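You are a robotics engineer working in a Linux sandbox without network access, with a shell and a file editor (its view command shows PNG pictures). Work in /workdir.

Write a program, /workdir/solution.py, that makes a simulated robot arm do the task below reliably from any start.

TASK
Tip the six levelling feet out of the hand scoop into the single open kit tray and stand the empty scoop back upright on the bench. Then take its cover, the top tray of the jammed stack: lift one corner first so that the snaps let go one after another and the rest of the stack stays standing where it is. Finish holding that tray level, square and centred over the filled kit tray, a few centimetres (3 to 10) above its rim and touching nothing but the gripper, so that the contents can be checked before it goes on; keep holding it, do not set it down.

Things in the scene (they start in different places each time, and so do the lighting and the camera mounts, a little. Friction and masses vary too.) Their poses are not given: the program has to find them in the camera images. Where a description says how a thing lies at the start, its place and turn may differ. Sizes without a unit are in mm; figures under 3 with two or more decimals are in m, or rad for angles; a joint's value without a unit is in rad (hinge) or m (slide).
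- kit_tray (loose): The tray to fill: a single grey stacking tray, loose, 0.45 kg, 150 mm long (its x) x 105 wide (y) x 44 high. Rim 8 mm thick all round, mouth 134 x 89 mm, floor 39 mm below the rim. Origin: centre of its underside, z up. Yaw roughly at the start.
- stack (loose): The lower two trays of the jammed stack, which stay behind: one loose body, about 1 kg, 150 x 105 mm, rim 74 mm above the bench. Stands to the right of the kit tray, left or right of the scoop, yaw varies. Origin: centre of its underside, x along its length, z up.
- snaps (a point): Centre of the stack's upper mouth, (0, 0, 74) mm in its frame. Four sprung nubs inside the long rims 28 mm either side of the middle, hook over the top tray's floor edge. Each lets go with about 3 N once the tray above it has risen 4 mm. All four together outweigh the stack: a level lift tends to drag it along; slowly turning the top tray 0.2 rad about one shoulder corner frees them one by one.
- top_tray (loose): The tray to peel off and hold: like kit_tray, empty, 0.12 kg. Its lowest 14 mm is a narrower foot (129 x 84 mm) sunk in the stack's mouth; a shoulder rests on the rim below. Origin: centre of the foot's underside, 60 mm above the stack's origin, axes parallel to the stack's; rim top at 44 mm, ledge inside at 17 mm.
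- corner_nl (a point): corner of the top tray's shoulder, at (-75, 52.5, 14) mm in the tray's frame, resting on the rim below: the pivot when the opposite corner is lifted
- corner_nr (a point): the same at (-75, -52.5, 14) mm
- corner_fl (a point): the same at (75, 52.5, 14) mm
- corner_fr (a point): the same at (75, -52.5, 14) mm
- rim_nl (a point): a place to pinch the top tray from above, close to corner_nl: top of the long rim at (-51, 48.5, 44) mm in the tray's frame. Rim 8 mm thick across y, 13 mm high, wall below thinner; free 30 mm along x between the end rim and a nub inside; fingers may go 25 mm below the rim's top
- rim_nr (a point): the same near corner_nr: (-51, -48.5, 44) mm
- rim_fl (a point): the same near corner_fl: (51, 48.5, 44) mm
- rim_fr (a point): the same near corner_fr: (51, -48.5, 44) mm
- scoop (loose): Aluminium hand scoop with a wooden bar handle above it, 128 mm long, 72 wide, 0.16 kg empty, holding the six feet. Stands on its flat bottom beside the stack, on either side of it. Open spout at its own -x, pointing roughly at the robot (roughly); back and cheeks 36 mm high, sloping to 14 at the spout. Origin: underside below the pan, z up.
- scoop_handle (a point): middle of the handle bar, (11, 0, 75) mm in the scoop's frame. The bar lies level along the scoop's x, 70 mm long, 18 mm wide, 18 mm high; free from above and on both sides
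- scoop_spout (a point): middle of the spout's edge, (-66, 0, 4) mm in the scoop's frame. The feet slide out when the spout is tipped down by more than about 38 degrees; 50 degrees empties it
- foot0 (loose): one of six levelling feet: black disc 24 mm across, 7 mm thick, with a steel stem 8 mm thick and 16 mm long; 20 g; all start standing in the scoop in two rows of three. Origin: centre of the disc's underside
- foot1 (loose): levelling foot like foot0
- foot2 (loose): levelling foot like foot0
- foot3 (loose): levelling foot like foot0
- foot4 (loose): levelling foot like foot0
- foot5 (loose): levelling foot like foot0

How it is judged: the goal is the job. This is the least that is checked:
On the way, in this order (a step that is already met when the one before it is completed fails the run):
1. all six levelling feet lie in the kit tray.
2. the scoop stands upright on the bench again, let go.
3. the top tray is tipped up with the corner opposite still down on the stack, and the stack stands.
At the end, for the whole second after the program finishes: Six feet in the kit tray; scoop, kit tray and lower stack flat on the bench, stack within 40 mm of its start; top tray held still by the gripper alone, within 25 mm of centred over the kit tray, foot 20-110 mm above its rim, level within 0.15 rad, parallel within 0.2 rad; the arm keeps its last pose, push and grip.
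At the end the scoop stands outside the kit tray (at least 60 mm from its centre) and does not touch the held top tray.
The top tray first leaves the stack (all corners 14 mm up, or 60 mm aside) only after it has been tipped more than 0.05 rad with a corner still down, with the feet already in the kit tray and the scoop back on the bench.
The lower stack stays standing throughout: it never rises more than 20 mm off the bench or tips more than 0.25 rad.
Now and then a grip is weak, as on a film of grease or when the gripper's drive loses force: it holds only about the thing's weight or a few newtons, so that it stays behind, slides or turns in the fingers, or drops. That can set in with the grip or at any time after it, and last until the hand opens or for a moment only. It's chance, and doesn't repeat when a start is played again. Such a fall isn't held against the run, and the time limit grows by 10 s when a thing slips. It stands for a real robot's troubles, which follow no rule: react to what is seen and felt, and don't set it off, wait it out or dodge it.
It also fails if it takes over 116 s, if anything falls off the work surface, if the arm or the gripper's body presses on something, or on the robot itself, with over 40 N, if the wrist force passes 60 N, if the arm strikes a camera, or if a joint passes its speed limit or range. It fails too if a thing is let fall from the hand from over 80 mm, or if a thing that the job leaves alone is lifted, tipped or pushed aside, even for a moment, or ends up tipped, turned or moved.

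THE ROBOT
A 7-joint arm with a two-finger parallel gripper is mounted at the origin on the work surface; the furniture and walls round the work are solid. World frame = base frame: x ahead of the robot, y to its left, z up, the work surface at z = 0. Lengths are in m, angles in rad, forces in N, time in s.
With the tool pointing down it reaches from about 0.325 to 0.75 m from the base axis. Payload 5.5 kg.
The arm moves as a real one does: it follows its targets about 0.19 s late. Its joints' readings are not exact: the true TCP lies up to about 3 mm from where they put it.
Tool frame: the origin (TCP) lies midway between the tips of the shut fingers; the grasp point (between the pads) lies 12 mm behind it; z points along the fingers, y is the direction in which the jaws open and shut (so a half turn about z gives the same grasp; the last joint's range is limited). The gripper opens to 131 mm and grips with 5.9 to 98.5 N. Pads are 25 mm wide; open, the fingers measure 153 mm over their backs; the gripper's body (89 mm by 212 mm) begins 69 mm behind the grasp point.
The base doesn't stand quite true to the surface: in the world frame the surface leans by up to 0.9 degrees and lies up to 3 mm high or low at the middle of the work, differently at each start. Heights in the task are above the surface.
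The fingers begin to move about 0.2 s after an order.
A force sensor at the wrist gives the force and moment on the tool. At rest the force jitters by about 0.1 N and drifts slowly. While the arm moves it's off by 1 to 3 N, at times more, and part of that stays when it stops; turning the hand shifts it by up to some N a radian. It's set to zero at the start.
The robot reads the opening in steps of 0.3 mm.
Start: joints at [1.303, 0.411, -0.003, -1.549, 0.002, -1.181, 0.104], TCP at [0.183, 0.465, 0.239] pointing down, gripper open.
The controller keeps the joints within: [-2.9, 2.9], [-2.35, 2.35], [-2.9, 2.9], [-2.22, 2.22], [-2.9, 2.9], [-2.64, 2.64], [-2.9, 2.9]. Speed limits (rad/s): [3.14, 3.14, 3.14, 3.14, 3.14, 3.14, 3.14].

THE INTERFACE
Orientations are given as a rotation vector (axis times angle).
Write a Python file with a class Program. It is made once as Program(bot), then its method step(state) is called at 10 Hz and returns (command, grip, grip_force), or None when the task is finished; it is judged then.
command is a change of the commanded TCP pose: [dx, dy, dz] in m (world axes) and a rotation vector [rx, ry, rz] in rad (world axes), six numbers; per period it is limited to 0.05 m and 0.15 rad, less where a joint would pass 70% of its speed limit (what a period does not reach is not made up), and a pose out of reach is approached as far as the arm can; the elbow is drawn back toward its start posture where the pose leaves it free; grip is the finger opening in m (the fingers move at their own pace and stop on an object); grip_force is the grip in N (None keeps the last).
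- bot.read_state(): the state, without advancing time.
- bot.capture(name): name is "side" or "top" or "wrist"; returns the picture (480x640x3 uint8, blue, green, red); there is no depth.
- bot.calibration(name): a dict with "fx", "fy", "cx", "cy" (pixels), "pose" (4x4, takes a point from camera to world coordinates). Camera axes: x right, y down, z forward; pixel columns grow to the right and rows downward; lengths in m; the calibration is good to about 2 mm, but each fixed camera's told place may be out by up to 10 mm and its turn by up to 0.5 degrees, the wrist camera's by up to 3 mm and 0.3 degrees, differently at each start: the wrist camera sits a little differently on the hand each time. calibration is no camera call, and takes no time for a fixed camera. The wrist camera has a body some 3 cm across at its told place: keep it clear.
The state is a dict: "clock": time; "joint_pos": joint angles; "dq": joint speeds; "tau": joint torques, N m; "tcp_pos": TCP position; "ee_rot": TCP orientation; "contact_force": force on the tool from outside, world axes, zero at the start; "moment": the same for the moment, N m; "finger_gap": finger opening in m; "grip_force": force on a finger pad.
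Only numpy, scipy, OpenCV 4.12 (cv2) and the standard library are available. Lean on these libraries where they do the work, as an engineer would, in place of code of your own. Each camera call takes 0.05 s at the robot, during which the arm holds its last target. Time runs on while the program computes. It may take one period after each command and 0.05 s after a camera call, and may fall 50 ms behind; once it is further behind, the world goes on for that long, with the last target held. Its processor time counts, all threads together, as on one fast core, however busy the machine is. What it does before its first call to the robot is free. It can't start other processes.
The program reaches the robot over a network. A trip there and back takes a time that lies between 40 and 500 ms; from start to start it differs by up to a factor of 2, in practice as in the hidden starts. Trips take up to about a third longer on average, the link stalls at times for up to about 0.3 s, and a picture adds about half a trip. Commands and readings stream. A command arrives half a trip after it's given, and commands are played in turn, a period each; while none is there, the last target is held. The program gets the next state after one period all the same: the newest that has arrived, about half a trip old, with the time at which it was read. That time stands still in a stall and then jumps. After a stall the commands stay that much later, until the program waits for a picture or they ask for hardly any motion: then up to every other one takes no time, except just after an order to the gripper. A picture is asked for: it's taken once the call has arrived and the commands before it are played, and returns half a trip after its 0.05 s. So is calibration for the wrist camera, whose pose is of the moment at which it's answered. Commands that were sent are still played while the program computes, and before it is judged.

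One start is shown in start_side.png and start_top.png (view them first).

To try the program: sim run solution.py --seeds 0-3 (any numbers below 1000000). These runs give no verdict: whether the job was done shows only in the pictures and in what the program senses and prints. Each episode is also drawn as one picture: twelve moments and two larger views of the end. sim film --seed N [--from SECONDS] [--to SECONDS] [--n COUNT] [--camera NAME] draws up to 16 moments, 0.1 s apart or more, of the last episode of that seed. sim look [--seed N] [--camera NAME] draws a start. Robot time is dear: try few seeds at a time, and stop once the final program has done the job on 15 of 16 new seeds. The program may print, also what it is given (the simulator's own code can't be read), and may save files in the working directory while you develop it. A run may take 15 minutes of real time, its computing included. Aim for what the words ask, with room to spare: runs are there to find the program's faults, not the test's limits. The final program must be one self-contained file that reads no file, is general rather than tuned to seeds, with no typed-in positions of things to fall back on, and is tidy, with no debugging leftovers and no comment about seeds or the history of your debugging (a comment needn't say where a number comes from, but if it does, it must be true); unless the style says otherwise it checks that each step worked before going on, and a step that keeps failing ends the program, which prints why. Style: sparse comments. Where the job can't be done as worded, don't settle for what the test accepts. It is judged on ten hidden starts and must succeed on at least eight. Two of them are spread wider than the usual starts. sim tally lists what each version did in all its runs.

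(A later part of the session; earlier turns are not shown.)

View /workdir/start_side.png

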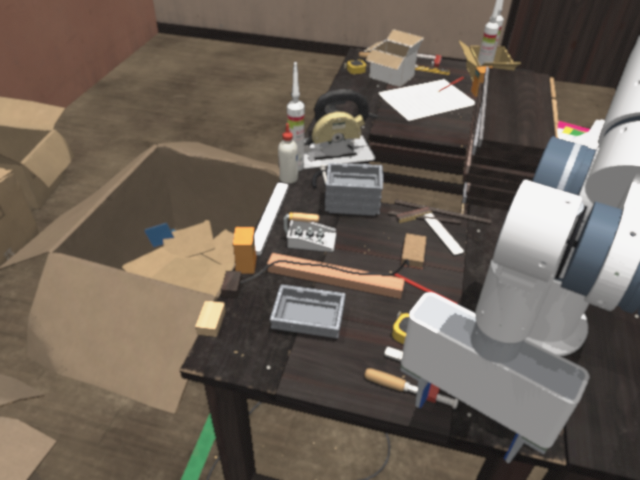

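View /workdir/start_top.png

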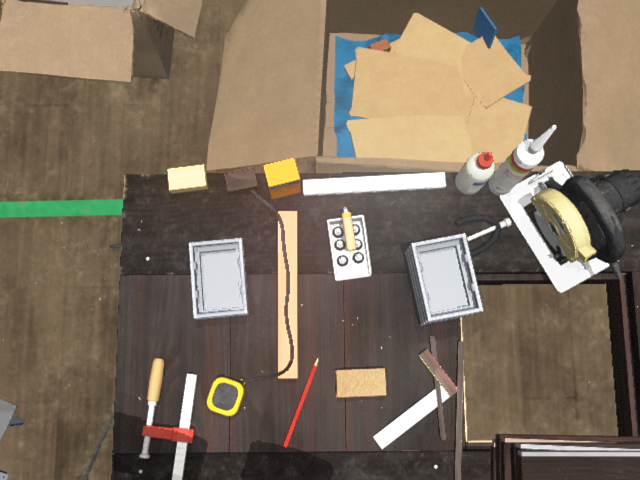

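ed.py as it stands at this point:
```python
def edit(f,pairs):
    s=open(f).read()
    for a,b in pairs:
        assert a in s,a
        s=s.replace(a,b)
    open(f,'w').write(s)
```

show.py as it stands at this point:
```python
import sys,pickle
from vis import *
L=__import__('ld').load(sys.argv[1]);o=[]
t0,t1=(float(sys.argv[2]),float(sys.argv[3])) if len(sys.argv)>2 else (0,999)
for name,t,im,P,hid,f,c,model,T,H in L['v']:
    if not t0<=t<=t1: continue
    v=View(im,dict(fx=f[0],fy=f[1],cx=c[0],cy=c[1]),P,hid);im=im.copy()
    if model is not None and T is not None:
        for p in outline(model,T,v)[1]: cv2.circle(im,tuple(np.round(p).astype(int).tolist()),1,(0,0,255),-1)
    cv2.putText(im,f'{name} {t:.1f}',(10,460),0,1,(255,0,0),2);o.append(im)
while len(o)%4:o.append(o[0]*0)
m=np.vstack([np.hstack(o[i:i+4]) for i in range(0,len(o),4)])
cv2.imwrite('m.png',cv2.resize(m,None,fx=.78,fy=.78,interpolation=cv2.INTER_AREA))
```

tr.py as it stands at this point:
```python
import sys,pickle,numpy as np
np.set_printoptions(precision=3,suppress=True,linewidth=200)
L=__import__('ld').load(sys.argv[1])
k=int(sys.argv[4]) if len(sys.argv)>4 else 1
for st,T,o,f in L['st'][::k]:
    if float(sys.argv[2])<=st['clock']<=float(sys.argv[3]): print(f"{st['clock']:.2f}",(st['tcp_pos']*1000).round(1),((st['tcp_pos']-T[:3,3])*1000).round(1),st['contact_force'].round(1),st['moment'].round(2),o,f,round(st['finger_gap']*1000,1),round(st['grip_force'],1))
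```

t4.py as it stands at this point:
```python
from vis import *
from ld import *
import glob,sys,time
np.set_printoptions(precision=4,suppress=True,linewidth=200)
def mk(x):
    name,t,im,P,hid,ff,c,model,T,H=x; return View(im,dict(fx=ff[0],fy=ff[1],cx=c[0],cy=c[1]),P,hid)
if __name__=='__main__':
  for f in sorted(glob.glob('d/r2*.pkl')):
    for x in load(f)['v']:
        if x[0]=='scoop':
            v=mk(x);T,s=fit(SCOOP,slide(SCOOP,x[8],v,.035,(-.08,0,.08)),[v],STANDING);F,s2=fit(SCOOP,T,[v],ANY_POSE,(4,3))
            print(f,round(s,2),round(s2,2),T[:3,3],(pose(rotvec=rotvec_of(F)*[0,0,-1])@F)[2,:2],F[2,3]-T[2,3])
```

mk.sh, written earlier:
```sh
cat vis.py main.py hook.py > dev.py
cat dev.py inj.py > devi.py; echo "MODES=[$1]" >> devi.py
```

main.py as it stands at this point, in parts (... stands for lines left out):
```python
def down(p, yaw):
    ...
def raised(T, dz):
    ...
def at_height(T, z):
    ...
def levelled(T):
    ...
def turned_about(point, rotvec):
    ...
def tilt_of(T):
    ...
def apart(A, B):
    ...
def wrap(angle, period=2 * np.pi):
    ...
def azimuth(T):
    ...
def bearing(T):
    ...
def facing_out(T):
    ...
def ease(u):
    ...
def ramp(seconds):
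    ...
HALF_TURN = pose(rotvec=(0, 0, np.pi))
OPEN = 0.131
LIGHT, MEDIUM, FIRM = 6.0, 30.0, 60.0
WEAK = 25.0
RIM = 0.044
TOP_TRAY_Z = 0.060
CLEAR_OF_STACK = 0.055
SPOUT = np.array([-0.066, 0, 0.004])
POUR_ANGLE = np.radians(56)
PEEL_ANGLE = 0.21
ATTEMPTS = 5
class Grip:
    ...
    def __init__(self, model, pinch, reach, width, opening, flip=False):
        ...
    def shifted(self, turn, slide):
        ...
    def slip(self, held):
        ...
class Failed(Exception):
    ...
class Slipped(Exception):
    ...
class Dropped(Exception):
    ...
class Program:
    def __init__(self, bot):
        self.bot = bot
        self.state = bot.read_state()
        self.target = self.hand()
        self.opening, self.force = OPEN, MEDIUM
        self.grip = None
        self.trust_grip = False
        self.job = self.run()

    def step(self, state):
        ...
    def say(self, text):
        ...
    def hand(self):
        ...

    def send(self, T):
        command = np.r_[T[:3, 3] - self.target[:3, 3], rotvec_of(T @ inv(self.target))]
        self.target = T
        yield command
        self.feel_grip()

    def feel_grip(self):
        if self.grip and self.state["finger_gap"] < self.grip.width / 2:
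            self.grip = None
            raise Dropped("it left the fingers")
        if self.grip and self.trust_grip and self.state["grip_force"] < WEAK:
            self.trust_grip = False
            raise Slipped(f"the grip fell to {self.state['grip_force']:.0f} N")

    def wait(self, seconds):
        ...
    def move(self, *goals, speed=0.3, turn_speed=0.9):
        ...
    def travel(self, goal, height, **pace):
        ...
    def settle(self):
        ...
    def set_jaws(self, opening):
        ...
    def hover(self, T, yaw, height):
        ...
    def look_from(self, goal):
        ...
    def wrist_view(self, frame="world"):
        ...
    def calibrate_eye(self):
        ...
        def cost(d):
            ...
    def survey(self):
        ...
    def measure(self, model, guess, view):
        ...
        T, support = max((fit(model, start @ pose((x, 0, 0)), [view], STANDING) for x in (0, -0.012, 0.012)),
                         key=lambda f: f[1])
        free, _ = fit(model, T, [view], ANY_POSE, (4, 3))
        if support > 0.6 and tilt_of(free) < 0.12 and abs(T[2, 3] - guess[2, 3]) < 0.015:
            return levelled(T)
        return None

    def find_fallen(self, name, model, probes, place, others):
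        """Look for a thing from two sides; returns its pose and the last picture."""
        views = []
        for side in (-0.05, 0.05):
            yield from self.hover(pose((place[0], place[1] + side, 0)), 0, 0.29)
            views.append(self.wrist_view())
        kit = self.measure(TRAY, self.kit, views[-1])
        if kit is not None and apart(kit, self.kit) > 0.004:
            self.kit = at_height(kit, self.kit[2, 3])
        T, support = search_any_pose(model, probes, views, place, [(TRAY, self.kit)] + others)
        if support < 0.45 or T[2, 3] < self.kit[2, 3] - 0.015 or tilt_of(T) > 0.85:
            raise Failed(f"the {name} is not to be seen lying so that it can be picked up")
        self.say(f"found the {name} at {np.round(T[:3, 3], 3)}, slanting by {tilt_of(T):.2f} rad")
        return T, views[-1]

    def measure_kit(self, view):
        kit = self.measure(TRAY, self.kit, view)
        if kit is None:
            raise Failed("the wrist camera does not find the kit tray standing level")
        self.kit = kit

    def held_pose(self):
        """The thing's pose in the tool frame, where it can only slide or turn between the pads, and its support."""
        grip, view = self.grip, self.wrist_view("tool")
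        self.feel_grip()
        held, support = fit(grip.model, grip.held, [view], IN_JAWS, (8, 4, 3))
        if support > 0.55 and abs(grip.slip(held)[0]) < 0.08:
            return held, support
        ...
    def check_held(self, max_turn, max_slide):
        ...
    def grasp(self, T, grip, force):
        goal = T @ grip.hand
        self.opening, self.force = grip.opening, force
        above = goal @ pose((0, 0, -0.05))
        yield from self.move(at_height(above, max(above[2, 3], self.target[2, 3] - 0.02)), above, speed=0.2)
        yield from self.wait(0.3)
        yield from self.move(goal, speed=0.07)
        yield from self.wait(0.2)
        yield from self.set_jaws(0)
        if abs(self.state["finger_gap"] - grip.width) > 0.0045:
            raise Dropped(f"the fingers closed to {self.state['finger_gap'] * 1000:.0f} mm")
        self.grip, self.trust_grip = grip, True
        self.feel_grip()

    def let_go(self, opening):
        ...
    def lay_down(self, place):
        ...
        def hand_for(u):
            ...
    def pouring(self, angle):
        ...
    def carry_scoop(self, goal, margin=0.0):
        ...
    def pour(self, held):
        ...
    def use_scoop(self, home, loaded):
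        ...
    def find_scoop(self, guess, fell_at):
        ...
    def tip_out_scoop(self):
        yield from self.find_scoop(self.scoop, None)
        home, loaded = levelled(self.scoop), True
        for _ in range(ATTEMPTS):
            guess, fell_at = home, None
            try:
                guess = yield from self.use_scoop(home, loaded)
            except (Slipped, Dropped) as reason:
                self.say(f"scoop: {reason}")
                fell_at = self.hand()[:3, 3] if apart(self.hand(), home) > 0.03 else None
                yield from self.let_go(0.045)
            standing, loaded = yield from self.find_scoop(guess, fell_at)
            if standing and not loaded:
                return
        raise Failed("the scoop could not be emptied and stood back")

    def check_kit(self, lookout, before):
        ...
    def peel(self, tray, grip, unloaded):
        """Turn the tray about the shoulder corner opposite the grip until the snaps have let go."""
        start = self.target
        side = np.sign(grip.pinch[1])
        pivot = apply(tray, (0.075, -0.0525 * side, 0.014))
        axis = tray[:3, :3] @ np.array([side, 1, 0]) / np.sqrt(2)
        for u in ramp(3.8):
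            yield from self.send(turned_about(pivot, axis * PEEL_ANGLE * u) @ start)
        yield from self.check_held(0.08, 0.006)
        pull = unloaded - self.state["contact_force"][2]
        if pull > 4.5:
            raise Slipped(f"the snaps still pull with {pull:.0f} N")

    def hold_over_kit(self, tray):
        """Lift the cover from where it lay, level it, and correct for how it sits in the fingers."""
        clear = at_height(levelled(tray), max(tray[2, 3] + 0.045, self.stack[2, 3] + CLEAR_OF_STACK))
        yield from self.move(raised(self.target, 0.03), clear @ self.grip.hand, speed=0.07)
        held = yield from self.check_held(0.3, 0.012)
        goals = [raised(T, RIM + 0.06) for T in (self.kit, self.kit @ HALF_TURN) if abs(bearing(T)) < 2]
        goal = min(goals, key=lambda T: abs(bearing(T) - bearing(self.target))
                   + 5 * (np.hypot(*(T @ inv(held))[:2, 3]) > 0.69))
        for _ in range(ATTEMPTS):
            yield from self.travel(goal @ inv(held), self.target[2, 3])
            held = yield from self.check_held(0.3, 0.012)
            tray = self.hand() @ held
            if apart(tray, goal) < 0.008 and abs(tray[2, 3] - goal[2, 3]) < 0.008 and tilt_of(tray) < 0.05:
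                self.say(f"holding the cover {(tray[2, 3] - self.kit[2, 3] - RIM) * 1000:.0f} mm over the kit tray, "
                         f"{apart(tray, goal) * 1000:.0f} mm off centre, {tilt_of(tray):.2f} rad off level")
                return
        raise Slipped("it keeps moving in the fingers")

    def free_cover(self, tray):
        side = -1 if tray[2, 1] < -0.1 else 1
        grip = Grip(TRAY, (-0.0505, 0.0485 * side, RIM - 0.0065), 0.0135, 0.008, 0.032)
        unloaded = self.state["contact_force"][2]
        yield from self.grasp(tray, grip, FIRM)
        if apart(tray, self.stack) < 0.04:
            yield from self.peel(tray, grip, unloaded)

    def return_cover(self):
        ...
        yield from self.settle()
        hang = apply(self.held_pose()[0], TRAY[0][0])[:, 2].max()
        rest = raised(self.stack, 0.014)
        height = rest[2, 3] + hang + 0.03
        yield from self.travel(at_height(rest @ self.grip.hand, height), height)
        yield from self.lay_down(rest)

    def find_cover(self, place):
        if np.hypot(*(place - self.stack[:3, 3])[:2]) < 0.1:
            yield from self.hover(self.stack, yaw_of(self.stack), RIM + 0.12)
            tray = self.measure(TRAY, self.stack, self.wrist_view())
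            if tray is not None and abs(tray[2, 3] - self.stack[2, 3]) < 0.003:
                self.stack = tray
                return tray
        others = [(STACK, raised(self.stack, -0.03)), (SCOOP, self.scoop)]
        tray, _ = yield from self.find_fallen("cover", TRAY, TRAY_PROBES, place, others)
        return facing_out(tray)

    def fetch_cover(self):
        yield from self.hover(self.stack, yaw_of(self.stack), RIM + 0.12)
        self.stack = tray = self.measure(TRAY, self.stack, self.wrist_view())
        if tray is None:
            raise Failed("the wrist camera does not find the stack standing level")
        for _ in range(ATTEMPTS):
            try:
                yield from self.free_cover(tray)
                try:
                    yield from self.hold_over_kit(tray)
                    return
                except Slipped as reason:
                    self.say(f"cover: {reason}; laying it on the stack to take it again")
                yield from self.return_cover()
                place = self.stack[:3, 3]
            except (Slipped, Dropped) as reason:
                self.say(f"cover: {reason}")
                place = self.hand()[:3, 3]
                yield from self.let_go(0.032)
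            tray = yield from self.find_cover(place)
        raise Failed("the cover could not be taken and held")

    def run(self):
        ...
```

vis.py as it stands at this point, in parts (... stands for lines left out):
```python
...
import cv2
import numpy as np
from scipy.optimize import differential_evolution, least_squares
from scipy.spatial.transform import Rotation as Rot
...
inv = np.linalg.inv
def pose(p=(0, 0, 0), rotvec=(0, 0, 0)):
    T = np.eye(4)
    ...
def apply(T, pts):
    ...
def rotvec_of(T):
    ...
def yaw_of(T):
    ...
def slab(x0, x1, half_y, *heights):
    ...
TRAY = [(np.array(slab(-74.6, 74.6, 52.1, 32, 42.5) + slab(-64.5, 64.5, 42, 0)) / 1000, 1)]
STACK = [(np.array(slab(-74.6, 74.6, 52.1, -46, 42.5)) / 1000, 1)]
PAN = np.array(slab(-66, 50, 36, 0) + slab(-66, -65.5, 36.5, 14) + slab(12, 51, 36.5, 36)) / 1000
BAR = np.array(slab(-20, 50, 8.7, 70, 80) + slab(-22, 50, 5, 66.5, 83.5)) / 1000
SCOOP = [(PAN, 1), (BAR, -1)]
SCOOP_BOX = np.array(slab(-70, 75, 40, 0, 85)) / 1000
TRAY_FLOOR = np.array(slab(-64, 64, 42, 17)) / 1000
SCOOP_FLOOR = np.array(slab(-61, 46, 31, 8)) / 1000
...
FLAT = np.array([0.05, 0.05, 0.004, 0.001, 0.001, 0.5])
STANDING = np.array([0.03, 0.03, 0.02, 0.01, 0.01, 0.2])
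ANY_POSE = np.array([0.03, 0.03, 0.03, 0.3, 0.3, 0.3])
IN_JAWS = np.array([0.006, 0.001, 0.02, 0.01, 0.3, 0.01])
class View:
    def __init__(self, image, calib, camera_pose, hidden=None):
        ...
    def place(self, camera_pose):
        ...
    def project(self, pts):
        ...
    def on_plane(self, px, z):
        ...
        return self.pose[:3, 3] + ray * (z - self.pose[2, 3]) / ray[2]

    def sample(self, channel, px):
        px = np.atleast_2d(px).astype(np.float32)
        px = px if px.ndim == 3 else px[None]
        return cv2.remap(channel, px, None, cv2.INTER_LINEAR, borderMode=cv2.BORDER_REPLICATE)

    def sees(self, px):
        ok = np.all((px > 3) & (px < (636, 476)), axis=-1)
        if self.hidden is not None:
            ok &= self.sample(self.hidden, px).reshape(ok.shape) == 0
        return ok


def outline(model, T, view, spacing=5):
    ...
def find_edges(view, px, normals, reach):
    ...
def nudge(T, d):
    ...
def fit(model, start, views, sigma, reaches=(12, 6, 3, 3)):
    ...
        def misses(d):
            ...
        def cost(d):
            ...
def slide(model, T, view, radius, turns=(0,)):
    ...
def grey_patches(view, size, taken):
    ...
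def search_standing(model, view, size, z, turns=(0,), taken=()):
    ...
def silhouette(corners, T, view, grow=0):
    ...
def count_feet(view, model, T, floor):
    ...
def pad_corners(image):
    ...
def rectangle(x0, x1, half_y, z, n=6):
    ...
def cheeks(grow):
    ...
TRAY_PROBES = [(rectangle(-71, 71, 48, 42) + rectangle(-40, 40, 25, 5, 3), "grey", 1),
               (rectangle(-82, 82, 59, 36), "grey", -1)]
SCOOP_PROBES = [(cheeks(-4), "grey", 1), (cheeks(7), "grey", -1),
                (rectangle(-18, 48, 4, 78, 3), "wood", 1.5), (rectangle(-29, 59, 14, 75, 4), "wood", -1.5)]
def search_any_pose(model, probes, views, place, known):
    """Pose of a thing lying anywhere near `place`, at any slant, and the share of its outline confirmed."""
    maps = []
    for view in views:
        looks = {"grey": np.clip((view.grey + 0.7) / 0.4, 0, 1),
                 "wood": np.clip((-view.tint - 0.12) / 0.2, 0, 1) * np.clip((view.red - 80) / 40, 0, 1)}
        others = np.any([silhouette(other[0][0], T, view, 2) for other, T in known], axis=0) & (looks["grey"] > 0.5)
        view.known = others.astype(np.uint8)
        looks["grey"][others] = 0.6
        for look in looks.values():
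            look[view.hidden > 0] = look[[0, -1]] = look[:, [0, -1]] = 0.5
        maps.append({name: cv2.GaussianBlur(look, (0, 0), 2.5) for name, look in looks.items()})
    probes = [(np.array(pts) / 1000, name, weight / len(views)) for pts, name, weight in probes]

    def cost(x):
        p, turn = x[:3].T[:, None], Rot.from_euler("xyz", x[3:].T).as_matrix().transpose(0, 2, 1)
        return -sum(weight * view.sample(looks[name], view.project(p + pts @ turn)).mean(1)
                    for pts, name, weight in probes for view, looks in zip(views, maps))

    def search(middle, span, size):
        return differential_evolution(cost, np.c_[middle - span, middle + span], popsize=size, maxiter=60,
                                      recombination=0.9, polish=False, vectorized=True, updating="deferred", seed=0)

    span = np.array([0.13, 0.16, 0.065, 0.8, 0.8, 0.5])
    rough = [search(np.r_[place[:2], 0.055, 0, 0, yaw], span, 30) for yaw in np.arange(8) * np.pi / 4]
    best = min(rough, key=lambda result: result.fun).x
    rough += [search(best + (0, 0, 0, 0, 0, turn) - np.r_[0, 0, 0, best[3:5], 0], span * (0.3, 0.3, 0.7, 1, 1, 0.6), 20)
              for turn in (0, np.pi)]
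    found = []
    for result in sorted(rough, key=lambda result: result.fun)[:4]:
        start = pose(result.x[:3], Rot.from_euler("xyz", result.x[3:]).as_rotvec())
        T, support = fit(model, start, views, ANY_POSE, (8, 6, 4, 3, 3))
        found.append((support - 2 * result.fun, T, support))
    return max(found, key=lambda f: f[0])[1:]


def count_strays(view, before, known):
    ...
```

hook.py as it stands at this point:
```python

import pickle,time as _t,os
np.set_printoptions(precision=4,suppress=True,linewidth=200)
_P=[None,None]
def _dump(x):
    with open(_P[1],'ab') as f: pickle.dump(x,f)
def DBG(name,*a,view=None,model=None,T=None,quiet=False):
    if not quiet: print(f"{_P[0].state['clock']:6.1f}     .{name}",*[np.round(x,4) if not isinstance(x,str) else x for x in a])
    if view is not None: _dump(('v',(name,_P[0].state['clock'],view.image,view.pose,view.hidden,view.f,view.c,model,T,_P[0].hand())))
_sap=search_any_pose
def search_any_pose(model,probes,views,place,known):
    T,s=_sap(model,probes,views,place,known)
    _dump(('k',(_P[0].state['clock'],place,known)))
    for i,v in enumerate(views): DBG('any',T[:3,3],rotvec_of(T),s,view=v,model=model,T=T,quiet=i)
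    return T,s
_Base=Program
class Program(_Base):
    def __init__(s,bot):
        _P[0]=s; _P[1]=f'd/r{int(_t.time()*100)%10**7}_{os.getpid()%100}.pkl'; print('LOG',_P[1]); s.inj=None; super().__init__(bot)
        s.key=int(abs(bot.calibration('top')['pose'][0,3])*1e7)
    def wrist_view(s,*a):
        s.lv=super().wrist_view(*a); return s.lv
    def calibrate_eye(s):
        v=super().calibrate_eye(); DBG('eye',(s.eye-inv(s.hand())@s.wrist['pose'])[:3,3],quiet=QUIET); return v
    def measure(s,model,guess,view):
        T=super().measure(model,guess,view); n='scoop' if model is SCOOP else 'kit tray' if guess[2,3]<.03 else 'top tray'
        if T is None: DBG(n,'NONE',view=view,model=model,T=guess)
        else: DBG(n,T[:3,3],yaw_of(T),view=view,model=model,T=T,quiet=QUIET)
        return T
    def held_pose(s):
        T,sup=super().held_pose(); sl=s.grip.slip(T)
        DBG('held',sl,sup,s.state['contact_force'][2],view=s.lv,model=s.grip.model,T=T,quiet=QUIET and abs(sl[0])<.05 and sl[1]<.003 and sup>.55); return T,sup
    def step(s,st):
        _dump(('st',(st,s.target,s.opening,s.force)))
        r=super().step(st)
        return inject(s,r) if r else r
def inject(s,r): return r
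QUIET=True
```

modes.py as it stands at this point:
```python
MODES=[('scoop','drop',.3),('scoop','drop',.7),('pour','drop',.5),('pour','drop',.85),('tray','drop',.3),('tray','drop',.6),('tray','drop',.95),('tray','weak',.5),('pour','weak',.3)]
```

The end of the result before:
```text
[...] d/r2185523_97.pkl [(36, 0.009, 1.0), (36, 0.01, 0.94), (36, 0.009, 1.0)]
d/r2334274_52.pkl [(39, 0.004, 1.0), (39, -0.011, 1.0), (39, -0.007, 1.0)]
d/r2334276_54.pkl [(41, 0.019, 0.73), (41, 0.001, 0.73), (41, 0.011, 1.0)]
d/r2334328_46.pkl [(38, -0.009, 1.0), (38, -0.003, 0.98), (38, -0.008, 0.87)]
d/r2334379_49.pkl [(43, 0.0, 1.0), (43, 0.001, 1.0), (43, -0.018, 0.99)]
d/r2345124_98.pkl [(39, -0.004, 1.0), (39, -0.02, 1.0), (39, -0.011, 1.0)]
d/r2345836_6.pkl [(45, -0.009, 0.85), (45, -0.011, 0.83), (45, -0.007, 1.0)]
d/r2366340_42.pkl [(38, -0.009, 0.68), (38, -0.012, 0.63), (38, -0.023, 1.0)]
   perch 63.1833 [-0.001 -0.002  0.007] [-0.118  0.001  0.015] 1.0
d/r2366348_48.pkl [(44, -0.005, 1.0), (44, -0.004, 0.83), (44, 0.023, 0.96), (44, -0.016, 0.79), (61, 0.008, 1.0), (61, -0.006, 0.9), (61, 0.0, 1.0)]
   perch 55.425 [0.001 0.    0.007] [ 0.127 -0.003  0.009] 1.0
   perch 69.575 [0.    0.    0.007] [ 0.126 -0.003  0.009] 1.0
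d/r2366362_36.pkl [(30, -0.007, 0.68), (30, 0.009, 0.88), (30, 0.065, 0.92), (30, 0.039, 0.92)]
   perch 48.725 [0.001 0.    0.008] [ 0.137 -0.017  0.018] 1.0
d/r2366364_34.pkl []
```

```bash
cd /workdir; python3 - <<'E'
from ed import edit
s=open('main.py').read()
def between(a,b,new):
    global s
    i=s.index(a);j=s.index(b,i);s=s[:i]+new+s[j:]
between("    def find_fallen","    def measure_kit",'''    def find_fallen(self, name, model, probes, place, others):
        """Look for a thing from two sides and confirm it from close by; returns its pose and that picture."""
        for _ in range(2):
            views = []
            for side in (-0.05, 0.05):
                yield from self.hover(pose((place[0], place[1] + side, 0)), 0, 0.29)
                views.append(self.wrist_view())
            kit = self.measure(TRAY, self.kit, views[-1])
            if kit is not None and apart(kit, self.kit) > 0.004:
                self.kit = at_height(kit, self.kit[2, 3])
            known = [(TRAY, self.kit)] + others
            T = search_any_pose(model, probes, views, place, known)
            yield from self.hover(T, wrap(yaw_of(T), np.pi), 0.19)
            close = self.wrist_view()
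            close.mark_known(known)
            T, _ = fit(model, T, views + [close], ANY_POSE, (10, 6, 3, 3))
            if fit(model, T, [close], EXACT, (3,))[1] > 0.5 and T[2, 3] > self.kit[2, 3] - 0.015 and tilt_of(T) < 0.85:
                self.say(f"found the {name} at {np.round(T[:3, 3], 3)}, slanting by {tilt_of(T):.2f} rad")
                return T, close
            place = (place + T[:3, 3]) / 2
        raise Failed(f"the {name} is not to be seen lying so that it can be picked up")

''')
between("    def find_cover","    def fetch_cover",'''    def find_cover(self, place):
        """After a slip the cover mostly sits in the stack again, or perches on its nubs."""
        if np.hypot(*(place - self.stack[:3, 3])[:2]) < 0.06:
            yield from self.hover(self.stack, yaw_of(self.stack), RIM + 0.13)
            view = self.wrist_view()
            start = slide(TRAY, self.stack, view, 0.03, (-0.06, 0, 0.06))
            tray, support = max((fit(TRAY, raised(start, dz), [view], ANY_POSE, (14, 8, 4, 3, 3)) for dz in (0, 0.012)),
                                key=lambda f: f[1])
            if support > 0.7 and -0.005 < tray[2, 3] - self.stack[2, 3] < 0.025:
                return tray if tilt_of(tray) > 0.04 else levelled(tray)
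        others = [(STACK, raised(self.stack, -0.03)), (SCOOP, self.scoop)]
        tray, _ = yield from self.find_fallen("cover", TRAY, TRAY_PROBES, place, others)
        return facing_out(tray)

''')
open('main.py','w').write(s)
edit('main.py',[
('''    def feel_grip(self):
''','''    def feel_grip(self):
        if self.grip and self.state["grip_force"] > 1:
            self.last_held = self.hand() @ self.grip.held
'''),
("        self.grip = None\n        self.trust_grip = False\n","        self.grip = self.last_held = None\n        self.trust_grip = False\n"),
("        goal = T @ grip.hand\n","        goal, self.last_held = T @ grip.hand, T\n"),
("fell_at = self.hand()[:3, 3] if apart(self.hand(), home) > 0.03 else None","fell_at = self.last_held[:3, 3] if apart(self.last_held, home) > 0.03 else None"),
("                place = self.hand()[:3, 3]\n","                place = self.last_held[:3, 3]\n"),
('''        for u in ramp(3.8):
            yield from self.send(turned_about(pivot, axis * PEEL_ANGLE * u) @ start)
        yield from self.check_held(0.08, 0.006)''','''        for angle in max(PEEL_ANGLE - tilt_of(tray) / 2, 0.15) * ramp(3.8):
            yield from self.send(turned_about(pivot, axis * angle) @ start)
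        yield from self.check_held(0.12, 0.007)'''),
("tilt_of(tray) < 0.05:","tilt_of(tray) < 0.06:"),
("side = -1 if tray[2, 1] < -0.1 else 1","side = -1 if tray[2, 1] < -0.08 else 1"),
])
edit('vis.py',[
('''        others = np.any([silhouette(other[0][0], T, view, 2) for other, T in known], axis=0) & (looks["grey"] > 0.5)
        view.known = others.astype(np.uint8)
        looks["grey"][others] = 0.6
''','''        view.mark_known(known)
        looks["grey"][view.known > 0] = 0.6
'''),
('''    def sees(self''','''    def mark_known(self, things):
        """Note the grey that other things, at known poses, account for."""
        covered = np.any([silhouette(model[0][0], T, self, 2) for model, T in things], axis=0)
        self.known = (covered & (self.grey > -0.5)).astype(np.uint8)

    def sees(self'''),
('at any slant, and the share of its outline confirmed."""','at any slant."""'),
('''        found.append((support - 2 * result.fun, T, support))
    return max(found, key=lambda f: f[0])[1:]''','''        in_view = max(view.sees(view.project(apply(T, model[0][0]))).mean() for view in views)
        found.append((support * in_view - 2 * result.fun, T))
    return max(found, key=lambda f: f[0])[1]'''),
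("IN_JAWS =","EXACT = np.array([0.001, 0.001, 0.001, 0.01, 0.01, 0.01])\nIN_JAWS ="),
])
edit('hook.py',[("T,s=_sap(model,probes,views,place,known)","T=_sap(model,probes,views,place,known); s=0"),("    return T,s\n_Base","    return T\n_Base"),
("    def held_pose(s):","""    def find_cover(s,p):
        T=yield from super().find_cover(p); DBG('cover',T[:3,3],rotvec_of(T),view=s.lv,model=TRAY,T=T); return T
    def find_fallen(s,n,m,*a):
        T,v=yield from super().find_fallen(n,m,*a); DBG('close',fit(m,T,[v],EXACT,(3,))[1],view=v,model=m,T=T); return T,v
    def held_pose(s):""")])
E
i=0; for m in "('peel','weak',.17)" "('peel','weak',.03)" "('tray','drop',.6)" "('pour','drop',.6)"; do i=$((i+1)); sh mk.sh "$m"; cp devi.py i$i.py; sim run i$i.py --seeds $((i==1?32:34+i)) > o$i.txt 2>&1 & done; wait; cat o[1-4].txt
```

```text
seed 32: ran (73.96 s, 1.19 s of it while the program computed)
  peaks (forces smoothed over 0.04 s; joint_speed as a share of its limit): {'wrist_N': 12.18, 'joint_speed': 0.47}
  printed:
    LOG d/r2400380_38.pkl
      39.0 s  scoop empty and upright; 5 feet told apart in the kit tray, 0 seen beside it
    INJECTING
      48.6 s  cover: the grip fell to 6 N
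      52.0     .cover [ 0.5566 -0.1043  0.0693] [ 0.1312 -0.0043  0.0815]
      55.8 s  cover: the grip fell to 4 N
      59.4     .cover [ 0.5566 -0.1045  0.0688] [ 0.1264 -0.0049  0.0813]
      72.6 s  holding the cover 61 mm over the kit tray, 1 mm off centre, 0.01 rad off level
seed 32 drawn, picture: /workdir/pics/film_39_32.png
1 run
seed 36: ran (65.01 s, 1.64 s of it while the program computed)
  peaks (forces smoothed over 0.04 s; joint_speed as a share of its limit): {'wrist_N': 17.26, 'joint_speed': 0.43}
  printed:
    LOG d/r2400410_40.pkl
      37.2 s  scoop empty and upright; 6 feet told apart in the kit tray, 0 seen beside it
    INJECTING
      45.8 s  cover: the grip fell to 6 N
      49.5     .cover [ 0.511  -0.2985  0.0622] [0.     0.     0.1358]
      63.6 s  holding the cover 61 mm over the kit tray, 1 mm off centre, 0.00 rad off level
seed 36 drawn, picture: /workdir/pics/film_40_36.png
1 run
seed 37: stopped at 65.67 s: the force at the wrist passed 60 N (65.67 s, 2.25 s of it while the program computed)
  peaks (forces smoothed over 0.04 s; joint_speed as a share of its limit): {'wrist_N': 66.86, 'joint_speed': 0.42}
  printed:
    LOG d/r2400428_47.pkl
    INJECT ('tray', 'drop', 0.6)
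      37.0 s  scoop empty and upright; 5 feet told apart in the kit tray, 0 seen beside it
    INJECTING 52.525
      53.0 s  cover: the grip fell to 0 N; laying it on the stack to take it again
      53.7 s  cover: it left the fingers
      59.8     .kit tray NONE
      59.8     .any [0.4096 0.1552 0.0076] [ 0.1416 -0.1524 -0.2277] 0
      63.0 s  found the cover at [0.409 0.156 0.008], slanting by 0.24 rad
      63.0     .close 0.9839
      63.0     .cover [0.4092 0.156  0.0077] [ 0.1466 -0.1954 -0.2379]
seed 37 drawn, picture: /workdir/pics/film_41_37.png
1 run
seed 38: ran (78.23 s, 2.97 s of it while the program computed)
  peaks (forces smoothed over 0.04 s; joint_speed as a share of its limit): {'wrist_N': 15.82, 'joint_speed': 0.52}
  printed:
    LOG d/r2400443_52.pkl
    INJECT ('pour', 'drop', 0.6)
    INJECTING 21.45
      22.6 s  scoop: it left the fingers
      30.1     .any [0.4293 0.1732 0.0307] [-0.0089  0.0347  2.355 ] 0
      34.0 s  found the scoop at [0.432 0.177 0.038], slanting by 0.09 rad
      34.0     .close 0.987
      43.9     .held [-0.0568  0.0036] 0.7107 -1.7519
      61.1 s  scoop empty and upright; 4 feet told apart in the kit tray, 0 seen beside it
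      72.2     .held [0.019 0.003] 0.8901 -0.0755
      76.8 s  holding the cover 63 mm over the kit tray, 1 mm off centre, 0.01 rad off level
seed 38 drawn, picture: /workdir/pics/film_42_38.png
1 run
```

```bash
cd /workdir; python3 show.py d/r2400428_47.pkl 55 66; cp m.png m1.png; python3 show.py d/r2400443_52.pkl 29 62; python3 -c "
import cv2,numpy as np
cv2.imwrite('m.png',np.vstack([cv2.imread('m1.png'),cv2.imread('m.png')]))"; python3 tr.py d/r2400428_47.pkl 64.5 66; python3 tr.py d/r2400380_38.pkl 54.5 56.5;sim film --seed 37 --from 64.8 --to 65.7 --n 4 --camera wrist
```

View /workdir/m.png

View /workdir/pics/film_41_37.png

```text
64.55 [355.2 206.3  81.9] [-1.   0.1  3.1] [2.5 1.6 0.5] [-0.17  0.23  0.06] 0.032 60.0 32.0 0.0
64.62 [355.4 206.   80.2] [-1.  -0.3  2.3] [ 3.   1.7 -0. ] [-0.16  0.21  0.06] 0.032 60.0 32.0 0.0
64.72 [355.8 205.7  79.3] [-1.2 -0.9  4.1] [3.2 2.1 0.7] [-0.16  0.2   0.06] 0.032 60.0 32.0 0.0
64.88 [355.7 204.9  78.5] [-2.3 -2.3  7.7] [3.  1.9 0.5] [-0.16  0.21  0.06] 0.032 60.0 32.0 0.0
64.93 [355.5 204.6  78.2] [-3.6 -3.3 13.1] [2.7 1.9 0.4] [-0.17  0.21  0.06] 0.032 60.0 32.0 0.0
65.08 [355.4 204.4  77.2] [-5.2 -4.3 18.5] [2.7 1.4 0.4] [-0.16  0.21  0.06] 0.032 60.0 32.0 0.0
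65.17 [355.6 204.3  75.6] [-6.4 -5.2 23.7] [2.7 1.6 0.5] [-0.13  0.23  0.07] 0.032 60.0 32.0 0.0
65.22 [356.2 203.5  74. ] [-7.2 -6.9 28.7] [3.4 1.8 0.8] [-0.14  0.21  0.06] 0.032 60.0 32.0 0.0
65.38 [357.8 203.2  67.3] [-6.8 -7.8 27.8] [2.4 2.2 0.8] [-0.14  0.21  0.07] 0.032 60.0 32.0 0.0
65.46 [358.4 204.6  62.2] [-7.3 -7.1 27.3] [2.8 1.4 1.3] [-0.15  0.21  0.06] 0.032 60.0 32.0 0.0
54.50 [502.7 -67.1 123.4] [ 0.4 -3.3 23.1] [-0.5 -0.4  1.1] [-0.2 -0.   0. ] 0.032 60.0 32.0 0.0
54.60 [502.7 -66.2 116.9] [ 0.3 -2.6 17.9] [-1.3  0.2 -0.1] [-0.2  -0.01  0.  ] 0.032 60.0 32.0 0.0
54.72 [502.6 -65.3 110.1] [ 0.2 -1.7 11.2] [-0.6  0.2  0.6] [-0.19 -0.01  0.01] 0.032 60.0 32.0 0.0
54.81 [502.6 -64.7 105.8] [ 0.2 -1.1  6.9] [-1.   0.9 -0.3] [-0.2  -0.01  0.01] 0.032 60.0 32.0 0.0
54.88 [502.6 -64.4 103.3] [ 0.2 -0.8  4.4] [-0.6  0.4 -0.3] [-0.19 -0.02  0.  ] 0.032 60.0 32.0 0.0
55.02 [502.6 -64.1 100.9] [ 0.2 -0.5  2. ] [-0.8  0.8  0.4] [-0.19 -0.01  0.  ] 0 60.0 32.0 0.0
55.10 [502.8 -64.1 100.5] [ 0.4 -0.5  1.6] [-1.2  0.7 -0.1] [-0.19 -0.02  0.  ] 0 60.0 32.0 0.0
55.22 [502.8 -64.1 100.3] [ 0.4 -0.5  1.4] [-1.   0.6  0.2] [-0.19 -0.01  0.  ] 0 60.0 32.0 0.0
55.58 [502.7 -64.  100. ] [ 0.3 -0.4  1.1] [-1.   0.9  0.8] [-0.12 -0.02  0.04] 0 60.0 7.6 60.0
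55.67 [502.7 -64.  100. ] [ 0.3 -0.4  1.1] [-1.   1.   0.5] [-0.13 -0.03  0.04] 0 60.0 7.6 44.9
55.77 [502.7 -63.9 100. ] [ 0.3 -0.3  1.1] [-0.9  1.4  0.7] [-0.07 -0.03  0.03] 0 60.0 7.9 4.4
55.83 [502.7 -63.9 100. ] [ 0.3 -0.3  1.1] [-0.6  1.2  0.3] [-0.04 -0.05  0.03] 0.032 60.0 7.9 4.1
55.98 [502.6 -64.   99.9] [ 0.2 -0.4  1. ] [-1.1  1.7  0.6] [ 0.02 -0.05  0.04] 0.032 60.0 7.9 4.1
56.02 [502.6 -63.9  99.9] [ 0.2 -0.3  1. ] [-0.7  1.2  0.1] [-0.11 -0.07  0.04] 0.032 60.0 7.9 4.1
56.42 [502.4 -64.2  99.8] [-0.  -0.6  0.9] [-0.9  0.4  0.1] [-0.19 -0.01  0.  ] 0.032 60.0 31.4 0.0
picture: /workdir/pics/part_4_37.png
```

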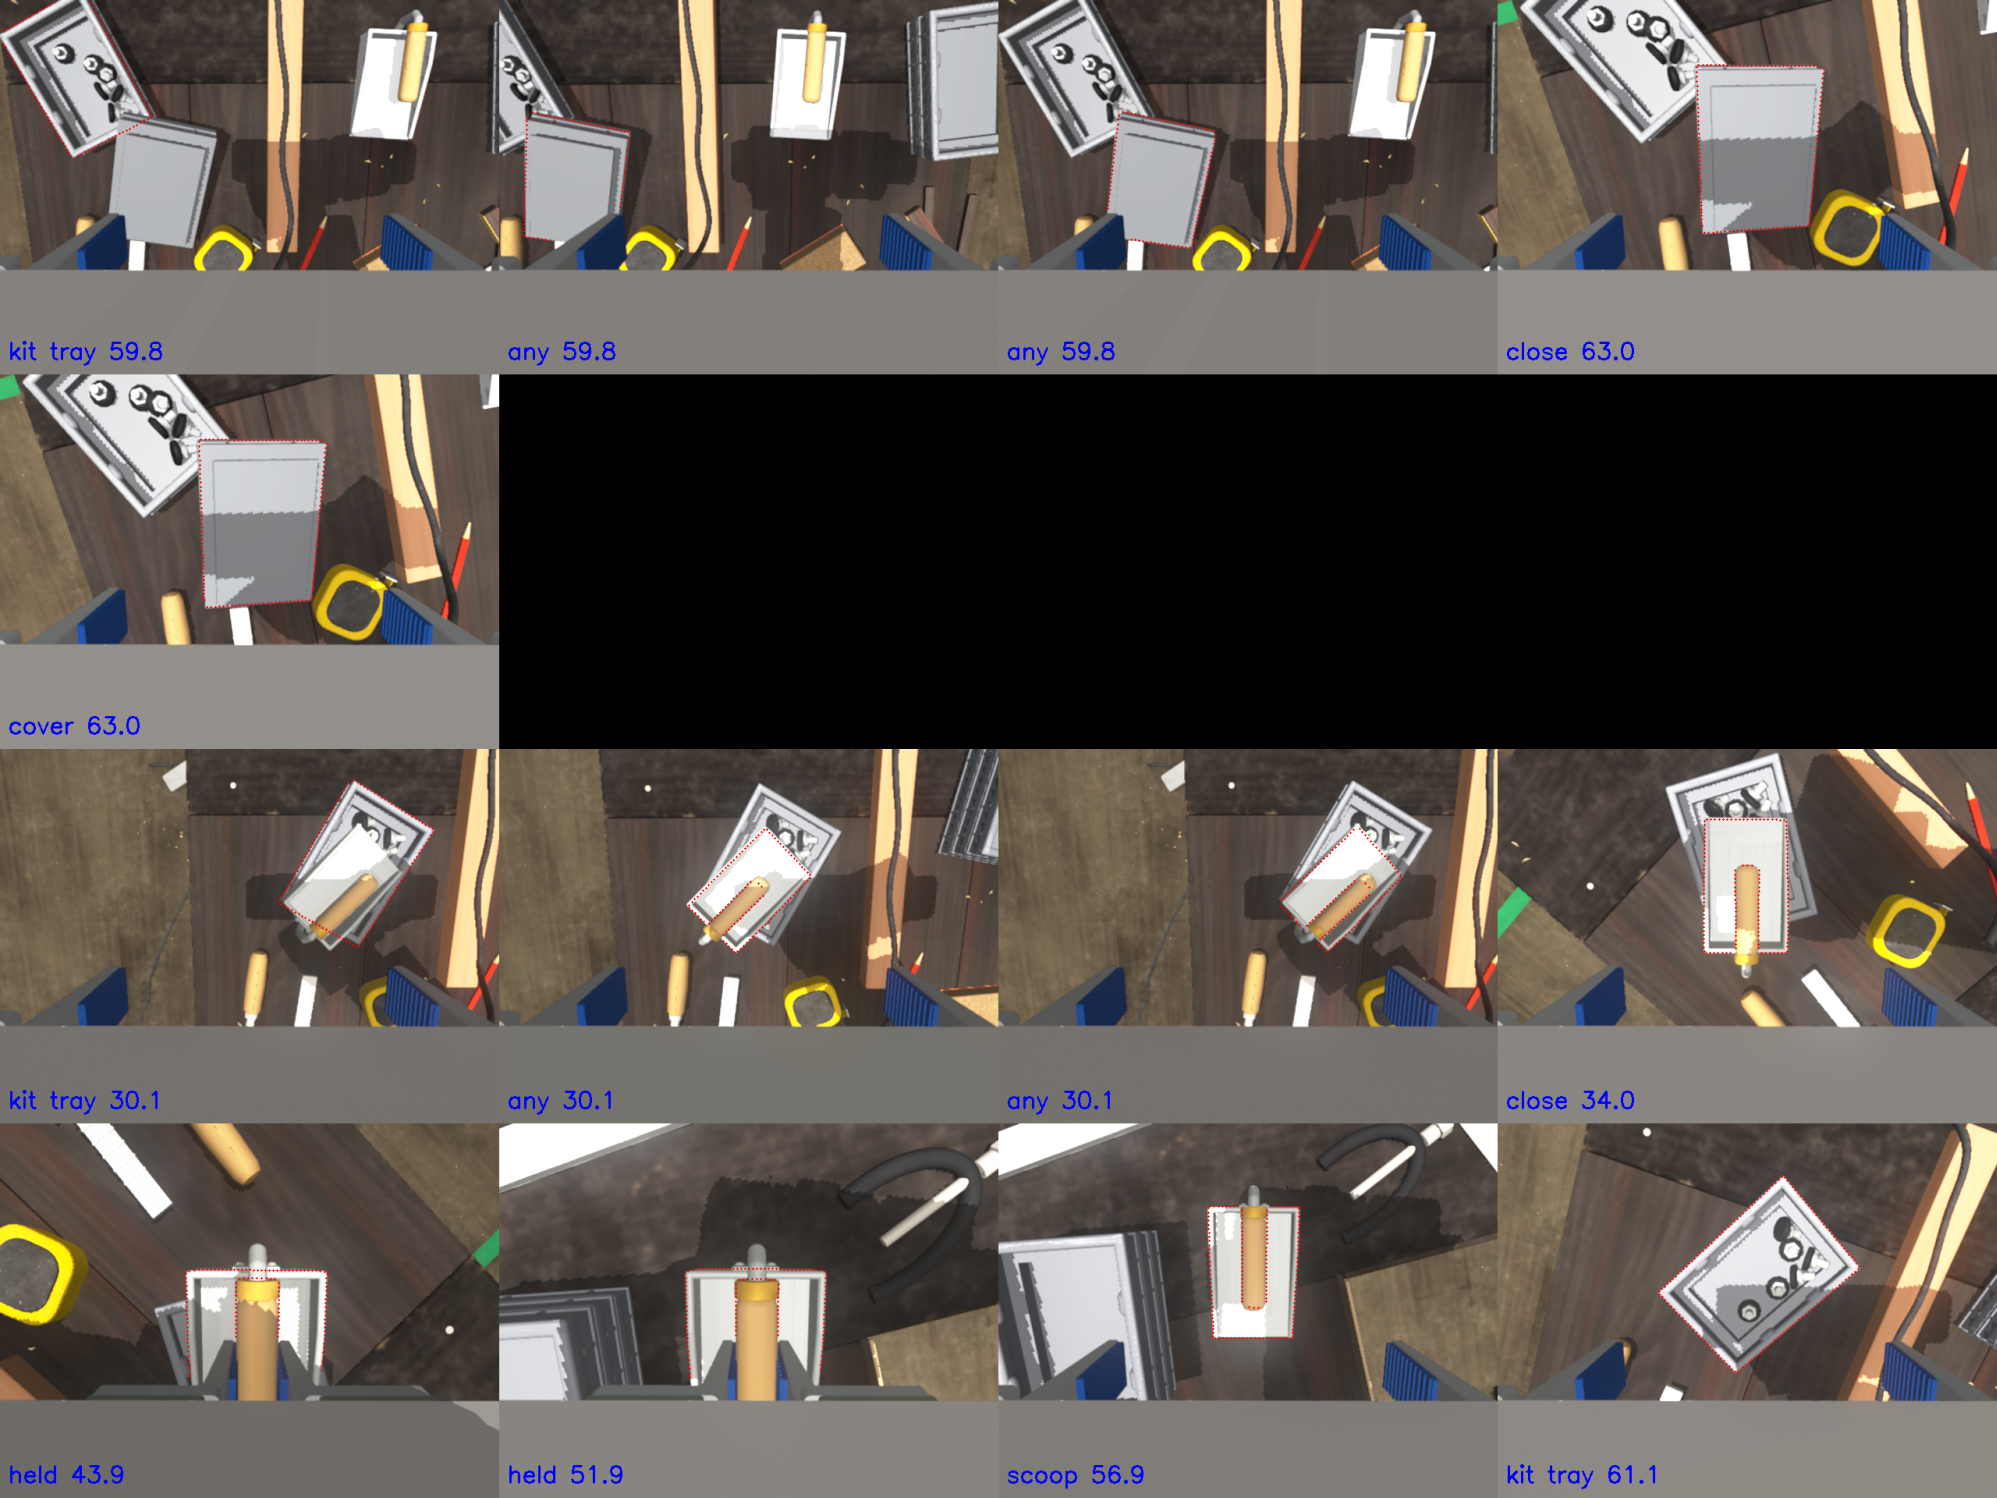

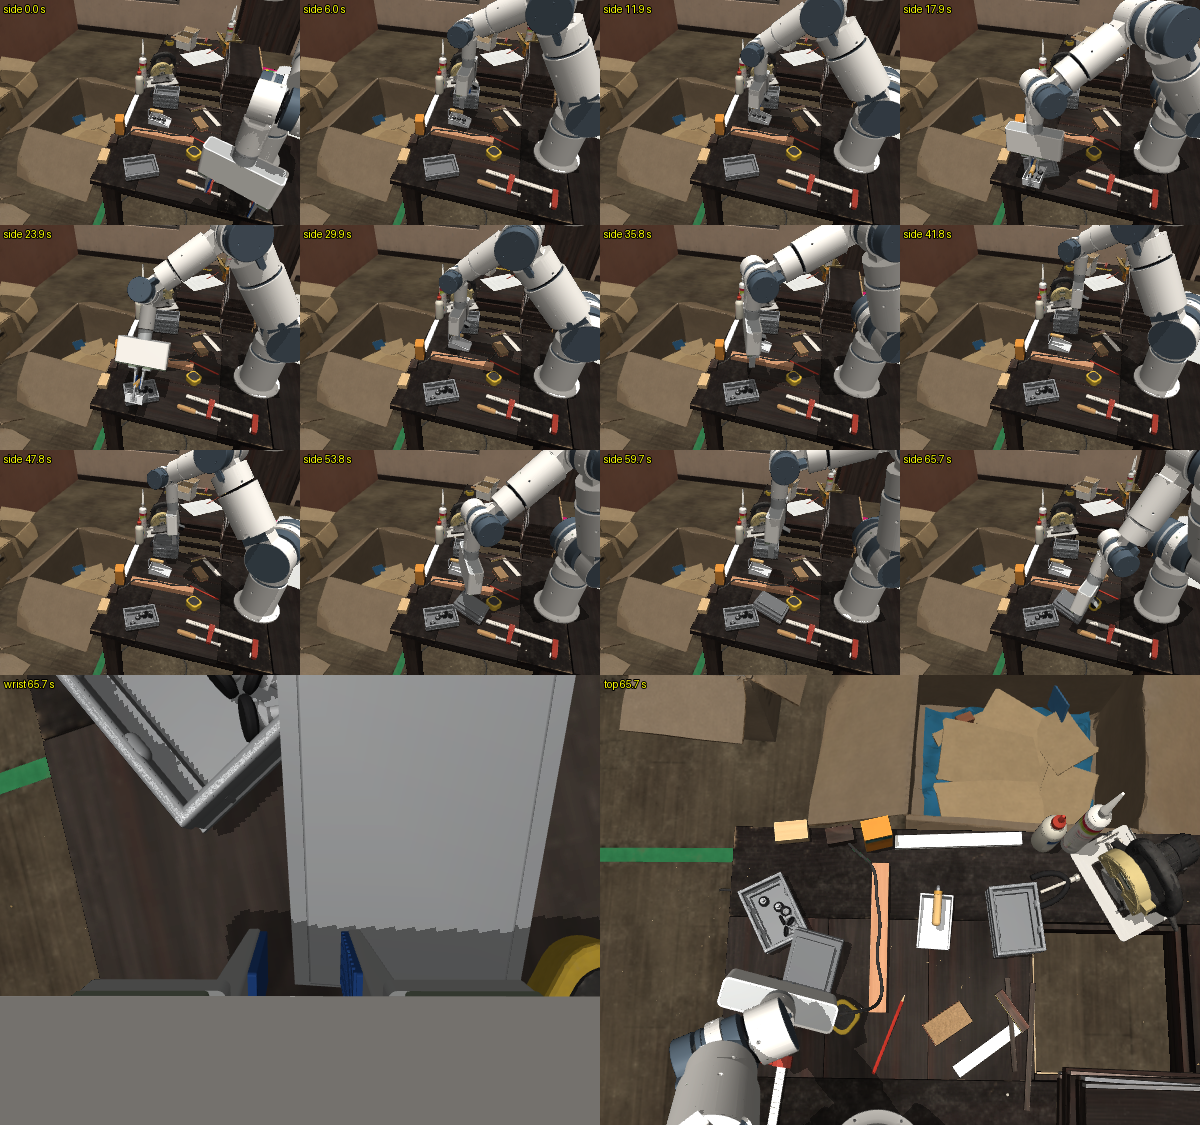

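```bash
cd /workdir; cat >> vis.py <<'E'


def wall_contrast(view, T):
    """Shading across the band inside a tray's rim: strong where its walls show, faint on its flat underside."""
    inset, along = np.meshgrid(np.arange(0.003, 0.024, 0.001), np.linspace(-0.6, 0.6, 25))
    level = np.full_like(inset, 0.044)
    contrasts = []
    for sign in (-1, 1):
        for x, y in ((sign * (0.075 - inset), 0.0525 * along), (0.075 * along, sign * (0.0525 - inset))):
            light = np.log(view.sample(view.blue, view.project(apply(T, np.stack([x, y, level], -1)))))
            contrasts.append(np.median(abs(np.diff(light, axis=1)).sum(1)))
    return np.mean(contrasts)
E
cat > t10.py <<'E'
from t4 import *
r=[]
for f in sorted(glob.glob('d/r2*.pkl')):
    for x in load(f)['v']:
        if x[0] in('top tray','cover') or (x[0]=='any' and len(x[7])==1): r.append((round(float(wall_contrast(mk(x),x[8])),2),f,x[0],round(x[1],1)))
for a in sorted(r)[:12]:print(a)
print(len(r),np.median([a[0] for a in r]))
E
python3 t10.py
```

```text
(0.23, 'd/r2400428_47.pkl', 'cover', 63.0)
(0.72, 'd/r2366364_34.pkl', 'any', 52.4)
(0.75, 'd/r2400428_47.pkl', 'any', 59.8)
(0.81, 'd/r2400428_47.pkl', 'any', 59.8)
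(0.85, 'd/r2083101_42.pkl', 'any', 60.6)
(0.91, 'd/r2172634_33.pkl', 'top tray', 39.6)
(1.03, 'd/r2366364_34.pkl', 'any', 52.4)
(1.05, 'd/r2334274_52.pkl', 'top tray', 45.4)
(1.07, 'd/r2105160_83.pkl', 'any', 66.9)
(1.11, 'd/r2105160_83.pkl', 'top tray', 63.4)
(1.11, 'd/r2136811_6.pkl', 'any', 57.8)
(1.18, 'd/r2105160_83.pkl', 'any', 66.9)
64 1.67
```

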